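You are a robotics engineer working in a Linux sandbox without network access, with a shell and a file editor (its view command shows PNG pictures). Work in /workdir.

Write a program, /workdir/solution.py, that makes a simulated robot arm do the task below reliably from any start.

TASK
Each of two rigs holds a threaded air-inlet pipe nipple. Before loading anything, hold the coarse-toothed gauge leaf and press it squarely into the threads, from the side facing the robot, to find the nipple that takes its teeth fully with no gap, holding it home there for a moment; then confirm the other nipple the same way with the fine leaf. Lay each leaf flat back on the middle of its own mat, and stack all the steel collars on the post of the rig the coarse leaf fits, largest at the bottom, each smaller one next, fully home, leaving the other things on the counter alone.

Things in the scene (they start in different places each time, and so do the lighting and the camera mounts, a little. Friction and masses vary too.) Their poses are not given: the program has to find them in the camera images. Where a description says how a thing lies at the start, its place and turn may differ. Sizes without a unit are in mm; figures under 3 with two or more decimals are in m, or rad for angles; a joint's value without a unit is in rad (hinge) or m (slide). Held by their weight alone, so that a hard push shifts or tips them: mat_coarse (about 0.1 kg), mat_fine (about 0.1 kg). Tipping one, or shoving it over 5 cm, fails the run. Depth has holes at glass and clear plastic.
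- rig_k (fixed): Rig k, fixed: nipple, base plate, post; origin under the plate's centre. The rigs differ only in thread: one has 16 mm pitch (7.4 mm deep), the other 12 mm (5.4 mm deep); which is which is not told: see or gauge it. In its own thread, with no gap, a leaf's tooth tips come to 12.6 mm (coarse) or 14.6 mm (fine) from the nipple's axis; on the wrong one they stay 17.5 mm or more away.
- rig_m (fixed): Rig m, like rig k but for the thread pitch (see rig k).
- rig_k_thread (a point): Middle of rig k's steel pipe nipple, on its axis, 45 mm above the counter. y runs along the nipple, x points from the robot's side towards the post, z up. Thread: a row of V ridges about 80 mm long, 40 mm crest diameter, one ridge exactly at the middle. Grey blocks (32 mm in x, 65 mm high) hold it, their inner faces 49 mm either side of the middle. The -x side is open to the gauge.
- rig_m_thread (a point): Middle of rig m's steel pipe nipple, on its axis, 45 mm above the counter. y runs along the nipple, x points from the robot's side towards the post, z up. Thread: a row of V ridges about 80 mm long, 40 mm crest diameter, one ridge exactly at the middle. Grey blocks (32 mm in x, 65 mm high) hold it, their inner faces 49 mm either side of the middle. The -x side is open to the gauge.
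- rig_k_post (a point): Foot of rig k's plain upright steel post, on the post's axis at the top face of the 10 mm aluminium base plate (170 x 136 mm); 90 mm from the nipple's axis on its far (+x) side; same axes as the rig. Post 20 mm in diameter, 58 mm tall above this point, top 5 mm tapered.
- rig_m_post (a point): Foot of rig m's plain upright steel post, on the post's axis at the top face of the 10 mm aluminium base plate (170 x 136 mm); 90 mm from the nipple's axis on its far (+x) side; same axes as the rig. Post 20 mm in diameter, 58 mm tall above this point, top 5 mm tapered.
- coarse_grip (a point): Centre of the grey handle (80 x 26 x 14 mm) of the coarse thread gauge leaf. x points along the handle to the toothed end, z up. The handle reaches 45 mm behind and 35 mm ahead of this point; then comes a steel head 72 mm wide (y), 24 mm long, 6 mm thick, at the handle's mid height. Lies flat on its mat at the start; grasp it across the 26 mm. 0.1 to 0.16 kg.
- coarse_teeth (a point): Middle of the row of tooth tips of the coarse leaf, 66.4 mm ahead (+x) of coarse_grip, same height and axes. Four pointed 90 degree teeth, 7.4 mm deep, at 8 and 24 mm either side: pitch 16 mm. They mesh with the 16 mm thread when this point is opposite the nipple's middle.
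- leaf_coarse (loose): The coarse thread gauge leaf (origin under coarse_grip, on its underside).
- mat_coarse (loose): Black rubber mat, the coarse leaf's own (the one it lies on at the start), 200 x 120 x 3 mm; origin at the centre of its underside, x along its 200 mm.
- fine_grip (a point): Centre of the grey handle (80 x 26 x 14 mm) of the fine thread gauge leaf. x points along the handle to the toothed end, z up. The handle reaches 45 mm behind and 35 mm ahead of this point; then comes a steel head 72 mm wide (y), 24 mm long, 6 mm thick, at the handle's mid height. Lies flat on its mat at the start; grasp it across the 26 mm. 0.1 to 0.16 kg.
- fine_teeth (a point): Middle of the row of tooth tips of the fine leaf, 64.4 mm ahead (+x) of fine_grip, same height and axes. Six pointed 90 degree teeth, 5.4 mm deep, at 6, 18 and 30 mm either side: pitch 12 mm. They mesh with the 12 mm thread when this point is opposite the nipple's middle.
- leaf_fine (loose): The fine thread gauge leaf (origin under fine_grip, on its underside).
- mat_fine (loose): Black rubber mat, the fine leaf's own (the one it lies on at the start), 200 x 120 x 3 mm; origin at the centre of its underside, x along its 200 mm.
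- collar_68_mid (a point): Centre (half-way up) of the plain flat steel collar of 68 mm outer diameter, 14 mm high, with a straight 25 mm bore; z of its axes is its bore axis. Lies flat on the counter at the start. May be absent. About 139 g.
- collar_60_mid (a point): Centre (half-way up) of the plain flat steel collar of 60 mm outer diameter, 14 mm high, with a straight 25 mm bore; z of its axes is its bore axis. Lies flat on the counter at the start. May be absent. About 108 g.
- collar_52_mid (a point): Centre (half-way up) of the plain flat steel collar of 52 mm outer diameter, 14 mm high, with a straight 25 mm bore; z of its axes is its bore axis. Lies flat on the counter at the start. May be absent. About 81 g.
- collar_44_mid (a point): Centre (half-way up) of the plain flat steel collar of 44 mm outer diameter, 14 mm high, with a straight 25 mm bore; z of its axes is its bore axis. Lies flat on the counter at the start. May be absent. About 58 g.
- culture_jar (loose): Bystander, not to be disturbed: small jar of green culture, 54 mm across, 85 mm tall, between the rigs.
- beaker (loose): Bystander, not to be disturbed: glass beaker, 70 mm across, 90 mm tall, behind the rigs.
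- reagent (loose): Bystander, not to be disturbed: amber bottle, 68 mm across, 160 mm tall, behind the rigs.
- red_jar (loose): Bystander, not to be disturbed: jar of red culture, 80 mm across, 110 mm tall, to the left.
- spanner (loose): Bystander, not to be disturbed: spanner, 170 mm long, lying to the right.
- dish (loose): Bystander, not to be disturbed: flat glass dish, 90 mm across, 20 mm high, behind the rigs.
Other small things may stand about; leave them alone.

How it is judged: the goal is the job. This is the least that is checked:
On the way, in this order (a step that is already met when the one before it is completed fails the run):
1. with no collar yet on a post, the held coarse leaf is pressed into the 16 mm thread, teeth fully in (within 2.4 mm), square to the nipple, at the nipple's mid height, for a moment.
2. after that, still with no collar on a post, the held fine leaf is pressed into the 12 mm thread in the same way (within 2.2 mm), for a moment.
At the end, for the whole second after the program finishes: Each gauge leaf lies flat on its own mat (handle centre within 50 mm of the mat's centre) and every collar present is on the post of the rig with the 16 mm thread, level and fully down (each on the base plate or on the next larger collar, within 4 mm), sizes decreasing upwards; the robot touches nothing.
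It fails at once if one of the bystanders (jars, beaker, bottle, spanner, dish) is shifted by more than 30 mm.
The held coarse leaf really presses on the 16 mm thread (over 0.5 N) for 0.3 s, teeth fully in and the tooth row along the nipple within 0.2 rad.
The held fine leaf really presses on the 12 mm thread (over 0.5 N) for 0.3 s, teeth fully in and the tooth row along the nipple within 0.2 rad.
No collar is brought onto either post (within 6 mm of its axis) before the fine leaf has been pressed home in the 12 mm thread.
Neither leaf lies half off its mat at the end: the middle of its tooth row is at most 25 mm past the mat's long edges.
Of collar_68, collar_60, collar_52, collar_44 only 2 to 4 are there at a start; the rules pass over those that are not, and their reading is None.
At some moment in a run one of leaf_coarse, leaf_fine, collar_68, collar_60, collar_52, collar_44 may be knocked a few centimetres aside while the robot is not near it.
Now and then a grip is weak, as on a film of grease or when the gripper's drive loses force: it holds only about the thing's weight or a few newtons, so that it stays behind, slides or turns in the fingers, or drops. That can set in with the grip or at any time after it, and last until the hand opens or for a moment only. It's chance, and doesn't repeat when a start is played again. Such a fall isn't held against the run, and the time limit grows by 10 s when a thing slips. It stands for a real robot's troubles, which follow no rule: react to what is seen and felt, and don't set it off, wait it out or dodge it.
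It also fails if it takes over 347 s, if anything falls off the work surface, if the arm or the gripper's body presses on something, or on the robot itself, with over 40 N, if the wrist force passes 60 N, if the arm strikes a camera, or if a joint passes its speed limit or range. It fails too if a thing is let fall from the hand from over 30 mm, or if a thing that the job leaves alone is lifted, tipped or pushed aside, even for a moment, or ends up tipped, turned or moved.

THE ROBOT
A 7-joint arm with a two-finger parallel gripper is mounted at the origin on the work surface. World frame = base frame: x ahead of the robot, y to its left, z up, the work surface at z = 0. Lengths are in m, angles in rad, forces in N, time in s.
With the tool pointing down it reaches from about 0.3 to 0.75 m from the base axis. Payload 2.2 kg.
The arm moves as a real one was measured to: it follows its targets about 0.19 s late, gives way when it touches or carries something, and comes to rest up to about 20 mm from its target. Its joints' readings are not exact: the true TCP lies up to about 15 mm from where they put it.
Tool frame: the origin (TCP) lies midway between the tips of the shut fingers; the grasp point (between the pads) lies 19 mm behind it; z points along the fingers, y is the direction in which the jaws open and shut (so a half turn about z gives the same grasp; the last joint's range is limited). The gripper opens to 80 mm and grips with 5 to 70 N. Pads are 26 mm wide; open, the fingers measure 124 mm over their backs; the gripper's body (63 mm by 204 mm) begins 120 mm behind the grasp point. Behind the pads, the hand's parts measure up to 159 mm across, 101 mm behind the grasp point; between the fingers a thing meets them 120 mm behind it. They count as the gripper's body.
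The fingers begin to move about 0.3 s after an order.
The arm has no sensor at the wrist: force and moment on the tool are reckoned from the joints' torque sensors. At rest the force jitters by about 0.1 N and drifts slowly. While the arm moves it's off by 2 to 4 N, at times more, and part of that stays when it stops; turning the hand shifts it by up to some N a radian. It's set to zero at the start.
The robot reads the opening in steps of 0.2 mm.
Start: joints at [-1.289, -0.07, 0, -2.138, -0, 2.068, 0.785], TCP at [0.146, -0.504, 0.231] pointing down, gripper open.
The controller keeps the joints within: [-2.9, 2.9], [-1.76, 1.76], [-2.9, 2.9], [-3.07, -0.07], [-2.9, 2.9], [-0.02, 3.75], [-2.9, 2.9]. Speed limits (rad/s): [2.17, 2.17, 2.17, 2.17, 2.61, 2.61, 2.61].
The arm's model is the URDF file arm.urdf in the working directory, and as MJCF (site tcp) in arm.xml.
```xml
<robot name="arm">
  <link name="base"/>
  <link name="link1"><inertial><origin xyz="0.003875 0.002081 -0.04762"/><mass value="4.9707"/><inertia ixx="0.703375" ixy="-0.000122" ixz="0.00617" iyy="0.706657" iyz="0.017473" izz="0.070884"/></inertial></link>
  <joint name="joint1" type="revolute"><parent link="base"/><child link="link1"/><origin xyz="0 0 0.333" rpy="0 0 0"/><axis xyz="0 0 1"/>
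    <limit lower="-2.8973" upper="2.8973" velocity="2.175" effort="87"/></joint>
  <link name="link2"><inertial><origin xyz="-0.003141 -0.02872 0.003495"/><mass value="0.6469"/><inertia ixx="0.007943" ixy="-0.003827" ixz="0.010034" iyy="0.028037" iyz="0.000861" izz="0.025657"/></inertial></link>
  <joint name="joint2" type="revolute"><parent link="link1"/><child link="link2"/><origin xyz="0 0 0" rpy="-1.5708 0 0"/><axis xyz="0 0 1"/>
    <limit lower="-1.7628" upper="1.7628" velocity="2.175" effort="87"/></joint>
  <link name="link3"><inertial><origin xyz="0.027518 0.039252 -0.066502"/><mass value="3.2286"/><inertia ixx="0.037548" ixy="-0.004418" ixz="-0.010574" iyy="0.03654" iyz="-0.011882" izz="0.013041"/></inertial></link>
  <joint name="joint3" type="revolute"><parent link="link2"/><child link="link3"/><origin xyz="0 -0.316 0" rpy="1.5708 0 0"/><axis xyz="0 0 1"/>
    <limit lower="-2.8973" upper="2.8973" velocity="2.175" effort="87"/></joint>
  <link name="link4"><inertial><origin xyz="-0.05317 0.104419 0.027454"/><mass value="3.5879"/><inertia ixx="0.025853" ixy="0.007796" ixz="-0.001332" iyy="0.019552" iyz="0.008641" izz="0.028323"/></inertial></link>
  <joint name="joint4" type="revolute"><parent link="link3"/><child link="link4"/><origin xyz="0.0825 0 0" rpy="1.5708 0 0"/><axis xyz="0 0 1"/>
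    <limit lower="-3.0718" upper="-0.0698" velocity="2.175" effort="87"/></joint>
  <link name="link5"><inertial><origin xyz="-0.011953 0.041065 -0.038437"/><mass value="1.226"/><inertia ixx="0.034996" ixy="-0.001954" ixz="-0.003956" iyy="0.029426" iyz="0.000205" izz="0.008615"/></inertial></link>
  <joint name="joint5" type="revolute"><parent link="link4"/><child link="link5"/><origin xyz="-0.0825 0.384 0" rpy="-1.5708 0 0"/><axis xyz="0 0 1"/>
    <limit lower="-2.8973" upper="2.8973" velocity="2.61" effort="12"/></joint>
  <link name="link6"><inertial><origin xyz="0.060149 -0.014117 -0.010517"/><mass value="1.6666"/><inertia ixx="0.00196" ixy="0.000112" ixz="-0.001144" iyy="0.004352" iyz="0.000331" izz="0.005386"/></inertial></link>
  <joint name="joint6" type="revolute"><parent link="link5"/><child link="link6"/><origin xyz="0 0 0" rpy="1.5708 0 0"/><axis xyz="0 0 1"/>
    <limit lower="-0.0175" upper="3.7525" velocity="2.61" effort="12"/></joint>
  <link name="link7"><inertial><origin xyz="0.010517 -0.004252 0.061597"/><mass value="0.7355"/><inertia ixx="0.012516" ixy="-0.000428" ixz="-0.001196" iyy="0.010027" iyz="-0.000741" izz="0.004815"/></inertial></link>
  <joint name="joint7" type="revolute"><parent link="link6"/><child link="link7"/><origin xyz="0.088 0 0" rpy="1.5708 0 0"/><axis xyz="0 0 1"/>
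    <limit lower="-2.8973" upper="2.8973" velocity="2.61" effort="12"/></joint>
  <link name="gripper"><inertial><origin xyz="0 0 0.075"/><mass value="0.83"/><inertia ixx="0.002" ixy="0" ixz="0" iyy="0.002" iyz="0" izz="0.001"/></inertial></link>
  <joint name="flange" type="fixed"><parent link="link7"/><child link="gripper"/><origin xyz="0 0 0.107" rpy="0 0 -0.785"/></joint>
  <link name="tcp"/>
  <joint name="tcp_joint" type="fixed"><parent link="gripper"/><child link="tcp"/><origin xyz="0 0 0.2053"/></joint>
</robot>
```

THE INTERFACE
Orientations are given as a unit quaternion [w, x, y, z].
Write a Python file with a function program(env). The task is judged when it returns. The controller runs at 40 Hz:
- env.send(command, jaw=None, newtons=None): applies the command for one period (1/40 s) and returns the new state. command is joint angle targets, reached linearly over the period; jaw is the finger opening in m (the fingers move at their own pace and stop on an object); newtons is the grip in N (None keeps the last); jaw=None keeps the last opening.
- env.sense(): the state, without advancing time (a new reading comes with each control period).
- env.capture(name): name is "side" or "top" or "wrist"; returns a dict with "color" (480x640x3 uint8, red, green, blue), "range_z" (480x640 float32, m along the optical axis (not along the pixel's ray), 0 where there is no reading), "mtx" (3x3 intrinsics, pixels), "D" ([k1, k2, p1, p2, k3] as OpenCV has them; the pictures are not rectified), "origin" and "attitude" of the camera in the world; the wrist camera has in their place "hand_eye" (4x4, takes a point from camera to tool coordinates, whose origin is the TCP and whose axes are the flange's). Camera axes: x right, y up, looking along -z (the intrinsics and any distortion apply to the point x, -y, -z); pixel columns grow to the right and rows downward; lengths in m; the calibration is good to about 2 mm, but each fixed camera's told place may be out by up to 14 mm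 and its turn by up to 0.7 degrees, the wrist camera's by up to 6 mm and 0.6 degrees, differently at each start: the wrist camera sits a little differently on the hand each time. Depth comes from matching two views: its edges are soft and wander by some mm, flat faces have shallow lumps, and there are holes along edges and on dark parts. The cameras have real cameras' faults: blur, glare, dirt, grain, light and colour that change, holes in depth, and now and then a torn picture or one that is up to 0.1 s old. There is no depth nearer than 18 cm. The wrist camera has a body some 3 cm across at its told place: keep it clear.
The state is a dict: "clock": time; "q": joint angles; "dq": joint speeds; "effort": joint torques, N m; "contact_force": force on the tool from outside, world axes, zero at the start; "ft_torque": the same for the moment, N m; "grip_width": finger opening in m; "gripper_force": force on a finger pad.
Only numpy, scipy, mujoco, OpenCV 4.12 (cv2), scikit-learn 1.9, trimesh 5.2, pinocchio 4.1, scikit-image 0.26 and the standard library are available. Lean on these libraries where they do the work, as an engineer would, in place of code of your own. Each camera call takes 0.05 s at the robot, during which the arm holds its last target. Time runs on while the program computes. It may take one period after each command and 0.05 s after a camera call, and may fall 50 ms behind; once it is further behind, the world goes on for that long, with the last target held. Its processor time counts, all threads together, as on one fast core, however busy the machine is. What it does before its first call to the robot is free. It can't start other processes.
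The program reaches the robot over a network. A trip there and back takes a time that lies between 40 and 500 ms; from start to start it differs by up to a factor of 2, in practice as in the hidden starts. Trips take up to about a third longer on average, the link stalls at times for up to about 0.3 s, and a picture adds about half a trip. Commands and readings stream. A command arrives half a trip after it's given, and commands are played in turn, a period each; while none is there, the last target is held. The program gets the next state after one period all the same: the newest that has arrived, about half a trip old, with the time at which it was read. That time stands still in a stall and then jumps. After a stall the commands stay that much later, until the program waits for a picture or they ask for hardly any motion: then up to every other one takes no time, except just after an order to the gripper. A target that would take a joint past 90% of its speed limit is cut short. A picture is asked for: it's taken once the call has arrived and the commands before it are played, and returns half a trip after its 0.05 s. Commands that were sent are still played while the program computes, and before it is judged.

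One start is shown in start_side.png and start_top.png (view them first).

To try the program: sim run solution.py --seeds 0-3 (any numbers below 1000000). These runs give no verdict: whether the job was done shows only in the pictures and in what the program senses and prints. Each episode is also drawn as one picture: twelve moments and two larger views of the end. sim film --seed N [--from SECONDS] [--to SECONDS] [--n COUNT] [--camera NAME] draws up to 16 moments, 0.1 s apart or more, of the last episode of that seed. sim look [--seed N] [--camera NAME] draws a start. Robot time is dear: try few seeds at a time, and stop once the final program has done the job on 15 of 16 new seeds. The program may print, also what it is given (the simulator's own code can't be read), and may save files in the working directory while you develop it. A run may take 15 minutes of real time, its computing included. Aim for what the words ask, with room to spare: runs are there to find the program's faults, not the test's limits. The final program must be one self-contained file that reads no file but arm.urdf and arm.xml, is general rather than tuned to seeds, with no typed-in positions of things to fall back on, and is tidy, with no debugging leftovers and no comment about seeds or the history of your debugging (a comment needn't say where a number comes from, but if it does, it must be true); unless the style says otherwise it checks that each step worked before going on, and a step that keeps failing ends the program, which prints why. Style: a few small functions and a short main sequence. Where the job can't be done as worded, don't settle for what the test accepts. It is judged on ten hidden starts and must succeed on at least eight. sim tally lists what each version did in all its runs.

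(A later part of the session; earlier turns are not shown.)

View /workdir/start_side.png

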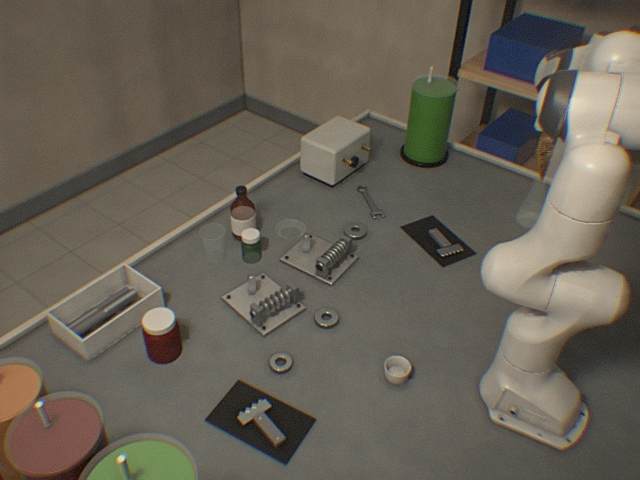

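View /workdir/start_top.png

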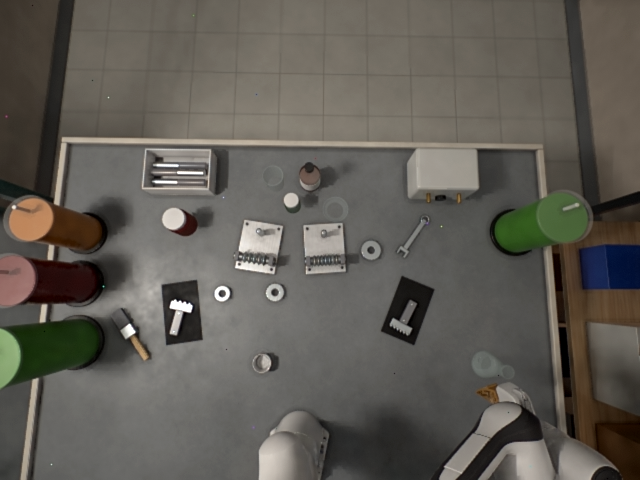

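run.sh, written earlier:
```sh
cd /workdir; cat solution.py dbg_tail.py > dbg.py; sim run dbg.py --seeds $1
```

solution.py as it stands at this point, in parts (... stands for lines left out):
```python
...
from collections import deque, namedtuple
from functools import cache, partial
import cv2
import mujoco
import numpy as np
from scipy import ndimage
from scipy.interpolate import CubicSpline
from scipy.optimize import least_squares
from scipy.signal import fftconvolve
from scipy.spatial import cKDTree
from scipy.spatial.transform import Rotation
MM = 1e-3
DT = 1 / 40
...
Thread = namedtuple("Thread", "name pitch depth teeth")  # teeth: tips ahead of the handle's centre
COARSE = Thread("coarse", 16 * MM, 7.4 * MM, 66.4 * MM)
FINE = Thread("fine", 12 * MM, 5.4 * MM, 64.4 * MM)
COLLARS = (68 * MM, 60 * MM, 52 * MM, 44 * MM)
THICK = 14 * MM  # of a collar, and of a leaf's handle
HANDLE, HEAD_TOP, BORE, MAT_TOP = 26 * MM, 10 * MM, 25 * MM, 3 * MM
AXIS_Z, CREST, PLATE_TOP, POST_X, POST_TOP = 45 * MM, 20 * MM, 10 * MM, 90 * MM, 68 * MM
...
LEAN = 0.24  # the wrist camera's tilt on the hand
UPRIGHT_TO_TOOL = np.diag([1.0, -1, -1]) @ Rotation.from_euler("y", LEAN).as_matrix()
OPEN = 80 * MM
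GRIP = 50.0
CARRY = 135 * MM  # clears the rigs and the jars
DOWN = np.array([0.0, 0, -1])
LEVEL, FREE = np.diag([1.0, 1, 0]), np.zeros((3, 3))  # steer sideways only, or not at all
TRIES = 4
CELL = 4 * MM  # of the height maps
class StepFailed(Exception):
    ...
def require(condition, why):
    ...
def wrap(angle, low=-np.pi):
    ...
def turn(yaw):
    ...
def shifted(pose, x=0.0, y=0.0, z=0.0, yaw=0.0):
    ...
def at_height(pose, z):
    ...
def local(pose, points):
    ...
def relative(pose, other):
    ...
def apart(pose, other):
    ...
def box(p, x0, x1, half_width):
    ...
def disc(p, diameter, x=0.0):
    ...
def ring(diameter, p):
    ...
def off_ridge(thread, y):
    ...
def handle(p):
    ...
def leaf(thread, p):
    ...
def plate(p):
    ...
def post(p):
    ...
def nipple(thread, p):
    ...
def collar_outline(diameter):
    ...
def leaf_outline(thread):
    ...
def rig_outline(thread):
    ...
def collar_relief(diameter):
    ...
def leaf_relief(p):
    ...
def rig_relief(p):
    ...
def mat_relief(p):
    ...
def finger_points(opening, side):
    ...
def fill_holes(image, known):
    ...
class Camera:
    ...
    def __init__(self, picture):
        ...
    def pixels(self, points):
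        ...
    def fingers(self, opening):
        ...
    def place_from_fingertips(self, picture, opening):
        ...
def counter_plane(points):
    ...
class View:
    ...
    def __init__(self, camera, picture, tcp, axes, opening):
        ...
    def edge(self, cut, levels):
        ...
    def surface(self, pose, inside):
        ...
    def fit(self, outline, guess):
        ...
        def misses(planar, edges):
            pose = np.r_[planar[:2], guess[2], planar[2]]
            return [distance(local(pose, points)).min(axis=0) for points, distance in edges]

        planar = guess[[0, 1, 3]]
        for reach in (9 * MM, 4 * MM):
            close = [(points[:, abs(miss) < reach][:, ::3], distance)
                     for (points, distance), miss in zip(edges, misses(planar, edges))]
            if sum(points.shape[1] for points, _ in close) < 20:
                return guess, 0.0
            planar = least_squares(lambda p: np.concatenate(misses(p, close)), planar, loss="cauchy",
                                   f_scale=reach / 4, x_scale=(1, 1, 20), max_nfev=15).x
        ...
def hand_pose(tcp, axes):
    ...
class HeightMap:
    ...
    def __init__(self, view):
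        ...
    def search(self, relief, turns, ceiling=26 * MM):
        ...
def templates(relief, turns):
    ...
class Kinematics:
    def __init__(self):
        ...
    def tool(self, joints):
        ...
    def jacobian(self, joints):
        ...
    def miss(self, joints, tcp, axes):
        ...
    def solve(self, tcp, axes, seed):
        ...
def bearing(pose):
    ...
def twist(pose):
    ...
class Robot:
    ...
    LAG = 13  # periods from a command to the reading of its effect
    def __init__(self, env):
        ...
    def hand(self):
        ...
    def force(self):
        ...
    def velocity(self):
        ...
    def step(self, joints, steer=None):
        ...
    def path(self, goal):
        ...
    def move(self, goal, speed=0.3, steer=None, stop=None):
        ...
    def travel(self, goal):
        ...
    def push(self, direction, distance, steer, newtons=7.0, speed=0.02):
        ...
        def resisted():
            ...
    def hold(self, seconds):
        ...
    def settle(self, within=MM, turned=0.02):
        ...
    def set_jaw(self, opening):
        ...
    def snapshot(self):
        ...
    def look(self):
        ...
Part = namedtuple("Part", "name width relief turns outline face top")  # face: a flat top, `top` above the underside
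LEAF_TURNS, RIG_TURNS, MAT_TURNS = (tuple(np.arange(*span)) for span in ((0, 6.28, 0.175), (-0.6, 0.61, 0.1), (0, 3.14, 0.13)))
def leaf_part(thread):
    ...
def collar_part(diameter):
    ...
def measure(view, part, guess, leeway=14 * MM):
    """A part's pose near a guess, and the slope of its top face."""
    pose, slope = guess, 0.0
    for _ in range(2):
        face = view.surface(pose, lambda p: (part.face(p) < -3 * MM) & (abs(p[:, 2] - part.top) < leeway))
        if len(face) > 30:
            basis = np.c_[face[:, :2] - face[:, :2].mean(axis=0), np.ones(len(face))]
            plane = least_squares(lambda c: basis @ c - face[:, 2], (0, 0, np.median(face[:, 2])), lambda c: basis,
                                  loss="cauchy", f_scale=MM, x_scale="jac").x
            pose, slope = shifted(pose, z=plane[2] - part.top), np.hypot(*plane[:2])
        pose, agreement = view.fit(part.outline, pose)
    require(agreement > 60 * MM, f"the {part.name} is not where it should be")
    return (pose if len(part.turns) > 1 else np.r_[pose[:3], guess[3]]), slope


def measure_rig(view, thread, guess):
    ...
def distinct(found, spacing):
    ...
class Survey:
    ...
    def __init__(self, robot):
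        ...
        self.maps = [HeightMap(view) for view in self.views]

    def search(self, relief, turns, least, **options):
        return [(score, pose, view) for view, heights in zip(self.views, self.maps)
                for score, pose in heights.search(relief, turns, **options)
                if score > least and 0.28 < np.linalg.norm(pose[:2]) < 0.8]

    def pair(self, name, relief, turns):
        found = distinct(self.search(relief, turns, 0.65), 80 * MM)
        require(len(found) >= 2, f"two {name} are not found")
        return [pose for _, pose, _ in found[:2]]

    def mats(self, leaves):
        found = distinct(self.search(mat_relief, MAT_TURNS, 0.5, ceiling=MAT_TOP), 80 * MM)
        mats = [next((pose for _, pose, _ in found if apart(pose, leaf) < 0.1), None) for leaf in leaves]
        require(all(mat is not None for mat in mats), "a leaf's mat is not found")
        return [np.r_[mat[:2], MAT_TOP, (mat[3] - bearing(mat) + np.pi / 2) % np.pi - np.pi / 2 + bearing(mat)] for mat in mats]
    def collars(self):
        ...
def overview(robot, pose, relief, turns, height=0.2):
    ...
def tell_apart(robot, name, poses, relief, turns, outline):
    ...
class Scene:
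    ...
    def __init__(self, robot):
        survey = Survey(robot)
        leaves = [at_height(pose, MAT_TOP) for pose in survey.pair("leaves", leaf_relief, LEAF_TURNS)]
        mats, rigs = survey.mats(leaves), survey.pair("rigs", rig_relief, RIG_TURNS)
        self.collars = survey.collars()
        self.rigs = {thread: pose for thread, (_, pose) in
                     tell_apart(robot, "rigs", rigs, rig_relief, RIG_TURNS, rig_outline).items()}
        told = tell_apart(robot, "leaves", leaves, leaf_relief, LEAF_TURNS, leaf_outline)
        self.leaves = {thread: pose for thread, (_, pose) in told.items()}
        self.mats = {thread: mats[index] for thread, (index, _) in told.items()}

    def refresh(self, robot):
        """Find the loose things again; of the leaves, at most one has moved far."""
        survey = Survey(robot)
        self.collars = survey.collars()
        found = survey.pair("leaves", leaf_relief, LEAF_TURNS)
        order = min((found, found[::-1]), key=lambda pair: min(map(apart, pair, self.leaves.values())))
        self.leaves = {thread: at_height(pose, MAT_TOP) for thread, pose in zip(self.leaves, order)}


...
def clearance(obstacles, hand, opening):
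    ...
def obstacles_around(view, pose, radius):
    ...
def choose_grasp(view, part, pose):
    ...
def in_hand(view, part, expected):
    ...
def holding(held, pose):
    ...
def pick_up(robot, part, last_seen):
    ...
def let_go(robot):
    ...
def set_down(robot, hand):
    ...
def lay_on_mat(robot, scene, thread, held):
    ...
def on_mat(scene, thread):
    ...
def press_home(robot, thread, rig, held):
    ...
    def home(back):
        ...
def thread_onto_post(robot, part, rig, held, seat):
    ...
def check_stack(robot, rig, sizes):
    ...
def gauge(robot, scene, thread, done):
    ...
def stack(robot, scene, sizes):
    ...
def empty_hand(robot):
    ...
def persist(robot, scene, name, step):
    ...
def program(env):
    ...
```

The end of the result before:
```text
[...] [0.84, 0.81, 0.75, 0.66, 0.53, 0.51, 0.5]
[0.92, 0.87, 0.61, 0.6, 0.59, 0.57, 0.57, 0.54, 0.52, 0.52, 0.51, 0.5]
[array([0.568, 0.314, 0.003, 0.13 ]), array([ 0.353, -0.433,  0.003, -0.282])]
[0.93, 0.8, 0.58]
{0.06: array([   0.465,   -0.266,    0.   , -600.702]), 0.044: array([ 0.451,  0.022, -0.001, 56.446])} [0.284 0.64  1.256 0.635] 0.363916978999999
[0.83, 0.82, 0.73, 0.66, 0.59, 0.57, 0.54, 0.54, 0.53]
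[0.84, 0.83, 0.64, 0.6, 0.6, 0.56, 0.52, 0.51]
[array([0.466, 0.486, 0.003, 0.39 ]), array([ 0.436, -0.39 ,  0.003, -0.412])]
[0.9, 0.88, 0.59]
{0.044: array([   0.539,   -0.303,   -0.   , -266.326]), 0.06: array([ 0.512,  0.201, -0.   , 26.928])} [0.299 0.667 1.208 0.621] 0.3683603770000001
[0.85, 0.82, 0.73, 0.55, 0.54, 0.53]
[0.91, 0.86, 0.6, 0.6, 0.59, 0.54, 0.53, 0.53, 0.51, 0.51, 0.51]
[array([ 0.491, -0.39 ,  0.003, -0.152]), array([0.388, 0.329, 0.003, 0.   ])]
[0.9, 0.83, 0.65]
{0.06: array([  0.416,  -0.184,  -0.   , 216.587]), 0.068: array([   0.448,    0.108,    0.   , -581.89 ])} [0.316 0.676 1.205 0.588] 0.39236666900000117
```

```bash
cd /workdir; python - <<'E'
s=open('solution.py').read()
s=s.replace('''            planar = least_squares(lambda p: np.concatenate(misses(p, close)), planar, loss="cauchy",
                                   f_scale=reach / 4, x_scale=(1, 1, 20), max_nfev=15).x''','''            planar = least_squares(lambda p: np.r_[*misses(p, close), 2 * MM * (p[2] - guess[3])],  # pins a ring's yaw
                                   planar, loss="cauchy", f_scale=reach / 4, x_scale=(1, 1, 20), max_nfev=15).x''')
s=s.replace("    return (pose if len(part.turns) > 1 else np.r_[pose[:3], guess[3]]), slope","    return pose, slope")
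s=s.replace('''    def pair(self, name, relief, turns):
        found = distinct(self.search(relief, turns, 0.65), 80 * MM)
        require(len(found) >= 2, f"two {name} are not found")
        return [pose for _, pose, _ in found[:2]]
''','''    def pair(self, name, relief, turns, outline, z):
        """The two likely places whose edges agree best with an outline."""
        found = distinct(self.search(relief, turns, 0.66), 80 * MM)[:4]
        require(len(found) >= 2, f"two {name} are not found")
        fits = [view.fit(outline, at_height(pose, z)) for _, pose, view in found]
        return [pose for pose, _ in sorted(fits, key=lambda fit: -fit[1])[:2]]

    def rigs(self):
        return self.pair("rigs", rig_relief, RIG_TURNS, rig_outline(FINE), 0.0)

    def leaves(self):
        return self.pair("leaves", leaf_relief, LEAF_TURNS, leaf_outline(FINE), MAT_TOP)
''')
s=s.replace('''[at_height(pose, MAT_TOP) for pose in survey.pair("leaves", leaf_relief, LEAF_TURNS)]''','survey.leaves()').replace('survey.pair("rigs", rig_relief, RIG_TURNS)','survey.rigs()').replace('survey.pair("leaves", leaf_relief, LEAF_TURNS)','survey.leaves()').replace("{thread: at_height(pose, MAT_TOP) for thread, pose in zip(self.leaves, order)}","dict(zip(self.leaves, order))")
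open('solution.py','w').write(s)
E
time bash run.sh 1; cat d/$(ls -t d | head -1)/log
```

```text
seed 1: ran (183.6 s, 7.76 s of it while the program computed)
  peaks (forces smoothed over 0.04 s; joint_speed as a share of its limit): {'wrist_N': 13.03, 'joint_speed': 0.59}
  printed:
    TAG 2254123
    coarse leaf: 7.7 N, teeth [ 2.3  0.2 -6.9] mm and -0.010 rad from home
    gauging the coarse thread, try 1: the coarse leaf does not sit home in the thread
    coarse leaf: 8.6 N, teeth [ 2.3  0.5 -5.8] mm and -0.006 rad from home
    gauging the coarse thread, try 2: the coarse leaf does not sit home in the thread
    coarse leaf: 10.7 N, teeth [ 2.   0.7 -5.6] mm and -0.007 rad from home
    gauging the coarse thread, try 3: the coarse leaf does not sit home in the thread
    coarse leaf: 10.4 N, teeth [ 1.9  0.7 -4.8] mm and -0.005 rad from home
    gauging the coarse thread, try 4: the coarse leaf does not sit home in the thread
    stopped: gauging the coarse thread failed 4 times
seed 1 drawn, picture: /workdir/pics/film_11_1.png
1 run
   3.5 pic 0
   5.0 pic 1
   6.5 pic 2
   8.1 pic 3
   9.6 pic 4
  11.1 pic 5
  11.1 distinct ((0.890 [453.4 -422.5 0.0 5.775]) (0.837 [568.0 323.4 0.0 6.125]))
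  11.1 fit ([451.1 -422.3 3.0 5.749] 0.201) dt=0.0
  11.1 fit ([566.3 323.3 3.0 6.051] 0.196) dt=0.0
  11.1 pair ([451.1 -422.3 3.0 5.749] [566.3 323.3 3.0 6.051]) dt=0.0
  11.1 distinct ((0.929 [572.0 319.4 0.0 2.990]) (0.874 [479.7 -427.0 0.0 2.860]) (0.627 [505.0 -181.6 0.0 0.000]) (0.605 [650.5 117.8 0.0 0.000]))
  11.1 mats ([479.7 -427.0 3.0 -0.282] [572.0 319.4 3.0 -0.152]) dt=0.0
  11.1 distinct ((0.834 [610.5 93.8 0.0 0.200]) (0.814 [459.7 -163.0 0.0 -0.100]) (0.725 [306.6 531.8 0.0 -0.600]))
  11.1 fit ([607.4 95.9 0.0 0.174] 0.599) dt=0.0
  11.1 fit ([459.5 -158.7 0.0 -0.131] 0.424) dt=0.0
  11.1 fit ([317.0 519.3 0.0 -0.724] 0.087) dt=0.0
  11.1 pair ([607.4 95.9 0.0 0.174] [459.5 -158.7 0.0 -0.131]) dt=0.0
  11.1 distinct ((0.909 [541.0 -29.6 0.0 0.000]) (0.870 [438.5 157.8 0.0 0.000]) (0.789 [465.0 6.4 0.0 0.000]))
  11.1 fit ([544.3 -26.9 -0.0 0.000] 0.060) dt=0.0
  11.1 fit ([542.2 -29.8 -0.0 0.000] 0.178) dt=0.0
  11.1 fit ([543.6 -29.1 -0.0 -0.000] 0.062) dt=0.0
  11.1 fit ([542.9 -29.4 -0.0 0.000] 0.056) dt=0.0
  11.1 fit ([441.5 158.3 -0.3 -0.000] 0.161) dt=0.0
  11.1 fit ([441.3 156.8 -0.3 -0.000] 0.077) dt=0.0
  11.1 fit ([441.4 157.8 -0.3 0.000] 0.056) dt=0.0
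  11.1 fit ([441.4 157.8 -0.3 0.000] 0.056) dt=0.0
  11.1 fit ([468.3 7.8 -0.6 0.000] 0.032) dt=0.0
  11.1 fit ([456.9 4.1 -0.6 0.000] 0.049) dt=0.0
  11.1 fit ([471.6 6.7 -0.6 0.000] 0.053) dt=0.0
  11.1 fit ([466.9 7.2 -0.6 -0.000] 0.127) dt=0.0
  11.1 collars {0.06:[542.2 -29.8 -0.0 0.000] 0.068:[441.5 158.3 -0.3 -0.000] 0.044:[466.9 7.2 -0.6 -0.000]} dt=0.0
  15.5 pic 6
  15.5 distinct ((0.778 [612.3 96.8 0.0 0.200]))
  15.5 fit ([609.0 99.6 0.0 0.189] 0.425) dt=0.0
  15.5 fit ([608.9 99.8 0.0 0.187] 0.533) dt=0.0
  17.4 pic 7
  17.4 distinct ((0.803 [466.3 -155.4 0.0 -0.100]))
  17.4 fit ([466.8 -154.2 0.0 -0.111] 0.567) dt=0.0
  17.4 fit ([466.9 -154.5 0.0 -0.109] 0.467) dt=0.0
  17.4 tell_apart {fine:(0 [608.9 99.8 0.0 0.187]) coarse:(1 [466.8 -154.2 0.0 -0.111])} dt=6.2
  19.2 pic 8
  19.2 distinct ((0.924 [457.6 -422.1 0.0 5.775]) (0.521 [501.6 -446.1 0.0 1.050]))
  19.2 fit ([458.0 -422.8 3.0 5.767] 0.292) dt=0.0
  19.2 fit ([458.1 -422.8 3.0 5.767] 0.257) dt=0.0
  22.3 pic 9
  22.3 distinct ((0.847 [565.1 328.2 0.0 6.125]) (0.527 [493.1 332.2 0.0 4.725]) (0.521 [617.1 320.2 0.0 4.550]) (0.519 [537.1 372.2 0.0 3.150]))
  22.3 fit ([566.2 326.3 3.0 6.076] 0.223) dt=0.0
  22.3 fit ([566.3 326.3 3.0 6.078] 0.257) dt=0.0
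  22.3 tell_apart {coarse:(0 [458.0 -422.8 3.0 5.767]) fine:(1 [566.3 326.3 3.0 6.078])} dt=4.9
  25.4 pic 10
  25.4 distinct ((0.901 [459.0 -423.6 0.0 5.775]))
  25.4 fit ([456.6 -423.6 3.0 5.773] 0.274) dt=0.0
  25.4 fit ([456.6 -423.6 3.0 5.773] 0.274) dt=0.0
  25.4 measure ([456.6 -423.6 3.0 5.773] 0.006) dt=0.0
  25.4 choose_grasp [8.0 0.0 5.0 0.000] dt=0.0
  27.4 pic 11
  27.4 fit ([457.7 -424.5 3.0 5.770] 0.320) dt=0.0
  27.4 fit ([457.7 -424.5 3.0 5.770] 0.320) dt=0.0
  27.4 measure ([457.7 -424.5 3.0 5.770] 0.002) dt=0.0
  29.1 settle None dt=1.3 [465.5 -429.3 27.4 -0.513] [-0.9  0.9  0.6] [ 2.3  2.9 -0.1] F [2.7 6.1 0.1] 0.044 0.000
  31.0 settle None dt=1.2 [464.0 -427.9 7.2 -0.512] [ 0.6 -0.6  0.7] [ 0.8 -0.  -0.7] F [2.2 3.3 1.7] 0.044 0.000
  31.9 set_jaw 0.023 dt=0.8 [464.2 -427.7 7.2 -0.513] [ 0.4 -0.8  0.7] [ 0.3  0.5 -0.1] F [0.8 3.1 1. ] 0.023 50.000
  33.0 pic 12
  33.0 fit ([466.3 -430.9 19.7 -0.508] 0.176) dt=0.0
  33.0 fit ([466.3 -430.9 19.7 -0.508] 0.176) dt=0.0
  33.0 measure ([466.3 -430.9 19.7 -0.508] 0.023) dt=0.0
  33.0 in_hand [-6.9 -0.0 -3.6 0.005] dt=0.0
  33.0 pick_up [-6.9 -0.0 -3.6 0.005] dt=10.7
  36.3 pic 13
  36.3 fit ([467.5 -152.0 0.0 -0.106] 0.347) dt=0.0
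  36.3 fit ([351.9 -141.4 54.2 -0.111] 0.159) dt=0.0
  36.3 fit ([351.9 -141.4 54.2 -0.111] 0.159) dt=0.0
  36.3 measure ([351.9 -141.4 54.2 -0.111] 0.022) dt=0.0
  36.3 in_hand [-6.9 0.3 -5.0 0.002] dt=0.0
  38.1 settle None dt=1.1 [378.8 -143.3 42.3 -0.112] [-0.9  0.5  0.7] [-1.  -0.1  3.1] F [ 0.7  5.7 -0.8] 0.023 50.000
  38.3 pic 14
  38.3 fit ([468.1 -152.2 0.0 -0.107] 0.334) dt=0.0
  38.3 fit ([372.3 -142.6 38.0 -0.104] 0.163) dt=0.0
  38.3 fit ([372.3 -142.6 38.0 -0.104] 0.163) dt=0.0
  38.3 measure ([372.3 -142.6 38.0 -0.104] 0.003) dt=0.0
  38.3 in_hand [-6.7 -0.1 -4.5 0.007] dt=0.0
  42.0 settle None dt=3.4 [384.6 -143.2 42.5 -0.116] [ 0.3 -0.   0.1] [0.3 0.4 1.7] F [ 1.3  5.  -0.3] 0.023 50.000
  44.7 push False dt=2.7 [397.9 -144.9 36.4 -0.117] [22.3 -2.1  6.1] [ -5.8 -15.    3.1] F [-6.4  3.9 -1.6] 0.023 50.000
  45.9 pic 15
  45.9 fit ([468.1 -153.1 0.0 -0.108] 0.408) dt=0.0
  45.9 fit ([392.0 -144.0 31.1 -0.118] 0.138) dt=0.0
  45.9 fit ([392.0 -144.0 31.1 -0.118] 0.138) dt=0.0
  45.9 measure ([392.0 -144.0 31.1 -0.118] 0.034) dt=0.0
  46.8 press_home FAIL the coarse leaf does not sit home in the thread [394.3 -144.0 38.1 -0.118]
  50.9 push True dt=1.2 [467.0 -427.9 8.7 -0.511] [-2.3 -0.6 -0.2] [-3.   4.3 -1.9] F [1.1 4.7 6.4] 0.023 50.000
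  51.9 set_jaw 0.035 dt=0.9 [466.9 -429.3 5.3 -0.513] [-2.2  0.8  2.3] [ 1.2  7.  -0.1] F [2.2 5.8 4.8] 0.035 1.100
  54.0 empty_hand None dt=7.1
  56.0 pic 16
  57.5 pic 17
  58.8 pic 18
  60.4 pic 19
  61.9 pic 20
  63.5 pic 21
  63.5 distinct ((0.912 [541.5 -28.5 0.0 0.000]) (0.862 [465.5 7.5 0.0 0.000]) (0.775 [406.0 217.2 0.0 0.000]))
  63.5 fit ([541.5 -30.3 -0.2 -0.000] 0.058) dt=0.0
  63.5 fit ([541.8 -30.1 -0.2 0.000] 0.175) dt=0.0
  63.5 fit ([541.7 -30.4 -0.2 0.000] 0.059) dt=0.0
  63.5 fit ([541.7 -30.4 -0.2 -0.000] 0.056) dt=0.0
  63.5 fit ([466.8 7.5 -0.6 -0.000] 0.047) dt=0.0
  63.5 fit ([473.2 14.2 -0.6 0.000] 0.054) dt=0.0
  63.5 fit ([467.2 11.0 -0.6 0.000] 0.039) dt=0.0
  63.5 fit ([466.9 7.1 -0.6 0.000] 0.134) dt=0.0
  63.5 fit ([407.8 217.0 -0.1 -0.000] 0.149) dt=0.0
  63.5 fit ([407.7 220.8 -0.1 0.000] 0.060) dt=0.0
  63.5 fit ([407.7 217.0 -0.1 0.000] 0.048) dt=0.0
  63.5 fit ([407.7 217.0 -0.1 0.000] 0.048) dt=0.0
  63.5 collars {0.06:[541.8 -30.1 -0.2 0.000] 0.044:[466.9 7.1 -0.6 0.000] 0.068:[407.8 217.0 -0.1 -0.000]} dt=0.0
  63.5 distinct ((0.879 [453.3 -424.0 0.0 5.775]) (0.854 [561.9 319.8 0.0 6.125]))
  63.5 fit ([453.4 -423.0 3.0 5.758] 0.188) dt=0.0
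  63.5 fit ([563.4 319.6 3.0 6.067] 0.207) dt=0.0
  63.5 pair ([563.4 319.6 3.0 6.067] [453.4 -423.0 3.0 5.758]) dt=0.0
  68.2 pic 22
  68.2 distinct ((0.926 [459.6 -423.4 0.0 5.775]) (0.523 [503.6 -447.4 0.0 1.050]))
  68.2 fit ([459.9 -423.4 3.0 5.762] 0.286) dt=0.0
  68.2 fit ([459.9 -423.4 3.0 5.762] 0.285) dt=0.0
  68.2 measure ([459.9 -423.4 3.0 5.762] 0.001) dt=0.0
  68.2 choose_grasp [8.0 0.0 5.0 0.000] dt=0.0
  70.2 pic 23
  70.2 fit ([460.8 -424.7 3.0 5.770] 0.314) dt=0.0
  70.2 fit ([460.8 -424.7 3.0 5.770] 0.314) dt=0.0
  70.2 measure ([460.8 -424.7 3.0 5.770] 0.001) dt=0.0
  71.7 settle None dt=1.2 [468.7 -429.3 28.1 -0.513] [-1.   0.7 -0.2] [ 2.9  3.6 -0.3] F [3.3 4.2 0.2] 0.044 0.000
  73.5 settle None dt=1.2 [468.3 -429.1 7.4 -0.512] [-0.6  0.4  0.5] [ 2.   1.3 -0.7] F [1.1 4.3 0.4] 0.044 0.000
  74.4 set_jaw 0.023 dt=0.9 [468.7 -428.9 7.5 -0.513] [-0.9  0.3  0.4] [ 1.5  2.1 -0.1] F [1.9 3.4 0.5] 0.023 50.000
  75.5 pic 24
  75.5 fit ([467.4 -429.5 19.4 -0.510] 0.172) dt=0.0
  75.5 fit ([467.4 -429.5 19.4 -0.510] 0.172) dt=0.0
  75.5 measure ([467.4 -429.5 19.4 -0.510] 0.018) dt=0.0
  75.5 in_hand [-8.7 0.1 -4.2 0.003] dt=0.0
  75.5 pick_up [-8.7 0.1 -4.2 0.003] dt=12.0
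  78.7 pic 25
  78.7 fit ([467.6 -152.1 0.0 -0.105] 0.347) dt=0.0
  78.7 fit ([352.0 -138.9 54.1 -0.109] 0.155) dt=0.0
  78.7 fit ([352.0 -138.9 54.1 -0.109] 0.155) dt=0.0
  78.7 measure ([352.0 -138.9 54.1 -0.109] 0.017) dt=0.0
  78.7 in_hand [-8.8 0.1 -5.3 0.003] dt=0.0
  82.2 settle None dt=2.8 [380.0 -143.2 42.4 -0.108] [-0.1  0.2  0.9] [ 0.6 -1.  -0.2] F [ 1.   4.7 -0.2] 0.023 50.000
  82.4 pic 26
  82.4 fit ([468.0 -152.3 0.0 -0.108] 0.349) dt=0.0
  82.4 fit ([371.7 -142.2 37.7 -0.107] 0.166) dt=0.0
  82.4 fit ([371.7 -142.2 37.7 -0.107] 0.166) dt=0.0
  82.4 measure ([371.7 -142.2 37.7 -0.107] 0.007) dt=0.0
  82.4 in_hand [-8.6 0.2 -4.9 0.001] dt=0.0
  86.7 settle None dt=4.1 [388.3 -143.6 43.7 -0.109] [-1.6 -0.1 -0.9] [-0.5  1.6  0.3] F [-0.3  3.7 -1.7] 0.023 50.000
  89.3 push False dt=2.6 [399.3 -145.1 38.1 -0.110] [22.6 -2.5  4.8] [ -4.2 -13.2   2.1] F [-6.9  3.5  0. ] 0.023 50.000
  90.6 pic 27
  90.6 fit ([468.0 -153.1 0.0 -0.105] 0.399) dt=0.0
  90.6 fit ([391.8 -144.2 32.2 -0.112] 0.134) dt=0.0
  90.6 fit ([391.8 -144.2 32.2 -0.112] 0.134) dt=0.0
  90.6 measure ([391.8 -144.2 32.2 -0.112] 0.032) dt=0.0
  91.5 press_home FAIL the coarse leaf does not sit home in the thread [393.3 -143.5 38.9 -0.116]
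  95.7 push True dt=1.3 [469.6 -428.1 8.9 -0.511] [-1.9 -0.6 -2.9] [-2.4  4.7 -1.7] F [-1.9  4.9  6.2] 0.023 50.000
  96.8 set_jaw 0.035 dt=0.8 [469.2 -428.8 5.4 -0.513] [-1.5  0.1  2.4] [ 0.   5.4 -0.4] F [0.6 5.2 4.4] 0.035 0.800
  98.8 empty_hand None dt=7.3
 100.7 pic 28
 102.0 pic 29
 103.5 pic 30
 104.7 pic 31
 106.3 pic 32
 107.7 pic 33
 107.7 distinct ((0.919 [541.5 -29.1 0.0 0.000]) (0.818 [465.5 6.9 0.0 0.000]) (0.767 [406.2 217.0 0.0 0.000]))
 107.7 fit ([541.5 -27.9 -0.2 -0.000] 0.054) dt=0.0
 107.7 fit ([541.9 -29.0 -0.2 0.000] 0.182) dt=0.0
 107.7 fit ([541.7 -28.2 -0.2 0.000] 0.058) dt=0.0
 107.7 fit ([541.8 -28.6 -0.2 0.000] 0.056) dt=0.0
 107.7 fit ([467.8 7.5 -0.9 0.000] 0.056) dt=0.0
 107.7 fit ([458.2 4.1 -0.9 0.000] 0.052) dt=0.0
 107.7 fit ([468.0 7.5 -0.9 -0.000] 0.056) dt=0.0
 107.7 fit ([467.8 7.6 -0.9 -0.000] 0.152) dt=0.0
 107.7 fit ([408.3 216.8 0.1 -0.000] 0.105) dt=0.0
 107.7 fit ([408.5 216.8 0.1 0.000] 0.063) dt=0.0
 107.7 fit ([408.9 216.4 0.1 -0.000] 0.041) dt=0.0
 107.7 fit ([408.5 216.2 0.1 -0.000] 0.040) dt=0.0
 107.7 collars {0.06:[541.9 -29.0 -0.2 0.000] 0.044:[467.8 7.6 -0.9 -0.000] 0.068:[408.3 216.8 0.1 -0.000]} dt=0.0
 107.7 distinct ((0.894 [459.6 -426.8 0.0 5.775]) (0.858 [566.2 321.0 0.0 6.125]))
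 107.7 fit ([458.2 -425.4 3.0 5.761] 0.201) dt=0.0
 107.7 fit ([566.8 322.2 3.0 6.072] 0.197) dt=0.0
 107.7 pair ([458.2 -425.4 3.0 5.761] [566.8 322.2 3.0 6.072]) dt=0.0
 112.3 pic 34
 112.3 distinct ((0.923 [460.8 -422.4 0.0 5.775]))
 112.3 fit ([460.7 -422.8 2.9 5.762] 0.272) dt=0.0
 112.3 fit ([460.7 -422.8 2.9 5.762] 0.272) dt=0.0
 112.3 measure ([460.7 -422.8 2.9 5.762] 0.003) dt=0.0
 112.3 choose_grasp [8.0 0.0 5.0 0.000] dt=0.0
 114.4 pic 35
 114.4 fit ([461.6 -423.8 3.0 5.772] 0.325) dt=0.0
 114.4 fit ([461.6 -423.8 3.0 5.772] 0.325) dt=0.0
 114.4 measure ([461.6 -423.8 3.0 5.772] 0.002) dt=0.0
 116.0 settle None dt=1.2 [469.7 -428.7 28.4 -0.511] [-1.1  1.  -0.5] [ 3.4  4.1 -0.2] F [1.2 3.4 0.3] 0.044 0.000
 117.7 settle None dt=1.1 [469.0 -428.0 7.4 -0.510] [-0.4  0.2  0.6] [ 1.1  0.6 -0.5] F [1.  6.5 1.1] 0.044 0.000
 118.6 set_jaw 0.023 dt=0.9 [469.2 -427.9 7.4 -0.511] [-0.6  0.1  0.6] [ 0.8  1.  -0.2] F [ 1.2  4.4 -0.3] 0.023 50.000
 119.7 pic 36
 119.7 fit ([469.2 -429.7 19.6 -0.507] 0.178) dt=0.0
 119.7 fit ([469.2 -429.7 19.6 -0.507] 0.178) dt=0.0
 119.7 measure ([469.2 -429.7 19.6 -0.507] 0.020) dt=0.0
 119.7 in_hand [-8.2 -0.0 -3.8 0.003] dt=0.0
 119.7 pick_up [-8.2 -0.0 -3.8 0.003] dt=12.0
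 123.0 pic 37
 123.0 fit ([467.6 -152.2 0.0 -0.105] 0.352) dt=0.0
 123.0 fit ([351.4 -139.9 54.2 -0.110] 0.154) dt=0.0
 123.0 fit ([351.4 -139.9 54.2 -0.110] 0.154) dt=0.0
 123.0 measure ([351.4 -139.9 54.2 -0.110] 0.018) dt=0.0
 123.0 in_hand [-8.1 0.1 -5.1 0.002] dt=0.0
 127.0 settle None dt=3.5 [380.0 -143.4 43.6 -0.108] [-0.9  0.3 -0.4] [1.8 2.4 0.6] F [ 2.1  4.1 -0.4] 0.023 50.000
 127.3 pic 38
 127.3 fit ([467.7 -152.1 0.0 -0.107] 0.346) dt=0.0
 127.3 fit ([371.7 -142.4 39.3 -0.105] 0.164) dt=0.0
 127.3 fit ([371.7 -142.4 39.3 -0.105] 0.164) dt=0.0
 127.3 measure ([371.7 -142.4 39.3 -0.105] 0.003) dt=0.0
 127.3 in_hand [-8.0 -0.0 -4.5 0.004] dt=0.0
 129.2 settle None dt=1.6 [386.4 -143.4 41.6 -0.111] [-0.7  0.1  0.9] [-0.4 -1.7  0.8] F [ 0.4  5.9 -0.2] 0.023 50.000
 131.7 push True dt=2.5 [399.0 -145.1 38.1 -0.111] [19.4 -1.7  4.4] [ -4.7 -13.7   1.7] F [-7.7  5.  -1.4] 0.023 50.000
 132.9 pic 39
 132.9 fit ([468.2 -153.3 0.0 -0.104] 0.405) dt=0.0
 132.9 fit ([391.7 -144.0 32.4 -0.112] 0.130) dt=0.0
 132.9 fit ([391.7 -144.0 32.4 -0.112] 0.131) dt=0.0
 132.9 measure ([391.7 -144.0 32.4 -0.112] 0.033) dt=0.0
 133.7 press_home FAIL the coarse leaf does not sit home in the thread [397.3 -144.7 38.8 -0.113]
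 137.8 push True dt=1.2 [473.3 -426.8 8.7 -0.513] [-4.7 -1.  -0.7] [-2.2  6.9  2.2] F [0.2 5.8 6.2] 0.023 50.000
 138.9 set_jaw 0.035 dt=0.8 [470.0 -427.6 5.3 -0.512] [-1.4 -0.2  2.3] [-3.5  8.4  0.7] F [1.2 4.5 3.7] 0.035 0.900
 140.9 empty_hand None dt=7.2
 142.9 pic 40
 144.1 pic 41
 145.4 pic 42
 146.6 pic 43
 148.1 pic 44
 149.7 pic 45
 149.7 distinct ((0.904 [541.6 -28.4 0.0 0.000]) (0.841 [465.6 7.6 0.0 0.000]) (0.787 [406.7 216.8 0.0 0.000]))
 149.7 fit ([542.4 -30.0 -0.2 -0.000] 0.056) dt=0.0
 149.7 fit ([541.6 -30.5 -0.2 -0.000] 0.175) dt=0.0
 149.7 fit ([542.2 -29.1 -0.2 -0.000] 0.060) dt=0.0
 149.7 fit ([542.6 -20.8 -0.2 -0.000] 0.043) dt=0.0
 149.7 fit ([468.0 6.8 -1.0 -0.000] 0.044) dt=0.0
 149.7 fit ([467.5 7.1 -1.0 0.000] 0.045) dt=0.0
 149.7 fit ([470.8 5.8 -1.0 0.000] 0.051) dt=0.0
 149.7 fit ([467.4 6.5 -1.0 0.000] 0.146) dt=0.0
 149.7 fit ([407.8 216.9 -0.1 0.000] 0.129) dt=0.0
 149.7 fit ([408.6 217.9 -0.1 0.000] 0.064) dt=0.0
 149.7 fit ([408.1 216.9 -0.1 -0.000] 0.048) dt=0.0
 149.7 fit ([408.1 216.9 -0.1 0.000] 0.048) dt=0.0
 149.7 collars {0.06:[541.6 -30.5 -0.2 -0.000] 0.044:[467.4 6.5 -1.0 0.000] 0.068:[407.8 216.9 -0.1 0.000]} dt=0.0
 149.7 distinct ((0.885 [460.6 -423.6 0.0 5.775]) (0.849 [566.7 324.8 0.0 6.125]))
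 149.7 fit ([458.5 -421.9 3.0 5.773] 0.190) dt=0.0
 149.7 fit ([566.7 322.9 3.0 6.075] 0.218) dt=0.0
 149.7 pair ([566.7 322.9 3.0 6.075] [458.5 -421.9 3.0 5.773]) dt=0.0
 154.3 pic 46
 154.3 distinct ((0.930 [465.3 -423.3 0.0 5.775]) (0.515 [509.3 -443.3 0.0 1.050]))
 154.3 fit ([464.4 -422.5 3.0 5.764] 0.279) dt=0.0
 154.3 fit ([464.4 -422.5 3.0 5.764] 0.279) dt=0.0
 154.3 measure ([464.4 -422.5 3.0 5.764] 0.000) dt=0.0
 154.3 choose_grasp [8.0 0.0 5.0 0.000] dt=0.0
 156.3 pic 47
 156.3 fit ([465.4 -423.9 3.0 5.776] 0.322) dt=0.0
 156.3 fit ([465.4 -423.9 3.0 5.775] 0.322) dt=0.0
 156.3 measure ([465.4 -423.9 3.0 5.775] 0.000) dt=0.0
 157.7 settle None dt=1.0 [473.2 -428.3 28.7 -0.508] [-0.7  0.6 -0.7] [3.3 4.2 0.2] F [1.4 5.  0.8] 0.044 0.000
 162.2 settle None dt=3.9 [473.7 -428.8 9.4 -0.508] [-1.3  1.  -1.4] [3.  3.4 0. ] F [-0.6  4.4 -0.5] 0.044 0.000
 163.1 set_jaw 0.023 dt=0.8 [473.7 -428.8 9.4 -0.508] [-1.3  1.  -1.4] [2.9 3.4 0.2] F [-0.1  3.7 -0.8] 0.023 50.000
 164.4 pic 48
 164.4 fit ([465.7 -421.1 25.0 -0.505] 0.166) dt=0.0
 164.4 fit ([465.7 -421.1 25.0 -0.505] 0.166) dt=0.0
 164.4 measure ([465.7 -421.1 25.0 -0.505] 0.008) dt=0.0
 164.4 in_hand [-9.3 0.3 -6.7 -0.000] dt=0.0
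 164.4 pick_up [-9.3 0.3 -6.7 -0.000] dt=14.8
 167.6 pic 49
 167.6 fit ([467.6 -152.2 0.0 -0.106] 0.341) dt=0.0
 167.6 fit ([352.4 -139.5 54.2 -0.107] 0.154) dt=0.0
 167.6 fit ([352.4 -139.5 54.2 -0.107] 0.154) dt=0.0
 167.6 measure ([352.4 -139.5 54.2 -0.107] 0.021) dt=0.0
 167.6 in_hand [-9.2 0.2 -7.3 -0.000] dt=0.0
 169.0 settle None dt=0.7 [381.1 -143.2 44.6 -0.103] [-0.7  0.1  0.7] [-2.8 -4.2 -2.2] F [1.1 4.8 0. ] 0.023 50.000
 169.2 pic 50
 169.2 fit ([468.3 -152.7 0.0 -0.108] 0.381) dt=0.0
 169.2 fit ([372.7 -142.8 38.0 -0.101] 0.162) dt=0.0
 169.2 fit ([372.7 -142.8 38.0 -0.101] 0.162) dt=0.0
 169.2 measure ([372.7 -142.8 38.0 -0.101] 0.009) dt=0.0
 169.2 in_hand [-9.3 -0.0 -6.9 0.001] dt=0.0
 170.7 settle None dt=1.1 [387.9 -144.7 44.9 -0.102] [-0.2  0.8 -0. ] [ 2.6  0.6 -7.5] F [-0.9  5.8  0.6] 0.023 50.000
 173.0 push True dt=2.4 [399.9 -145.1 40.8 -0.113] [18.9 -2.2  4. ] [ -5.7 -12.5   4.1] F [-9.4  2.8 -0.6] 0.023 50.000
 174.2 pic 51
 174.2 fit ([468.0 -153.1 0.0 -0.105] 0.408) dt=0.0
 174.2 fit ([391.5 -144.1 33.2 -0.110] 0.131) dt=0.0
 174.2 fit ([391.5 -144.1 33.2 -0.110] 0.131) dt=0.0
 174.2 measure ([391.5 -144.1 33.2 -0.110] 0.029) dt=0.0
 175.1 press_home FAIL the coarse leaf does not sit home in the thread [398.5 -144.8 41.8 -0.113]
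 179.1 push True dt=1.1 [475.4 -427.1 10.8 -0.509] [-3.  -0.6 -1.3] [-1.5  4.8  1.6] F [0.1 5.8 6.2] 0.023 50.000
 180.2 set_jaw 0.035 dt=0.8 [474.0 -427.9 6.1 -0.509] [-1.5  0.2  3.7] [-2.3  5.6  0.8] F [2.4 5.  1.4] 0.035 0.200
 182.2 empty_hand None dt=7.0

real	5m21.041s
user	0m0.052s
sys	0m0.022s
```

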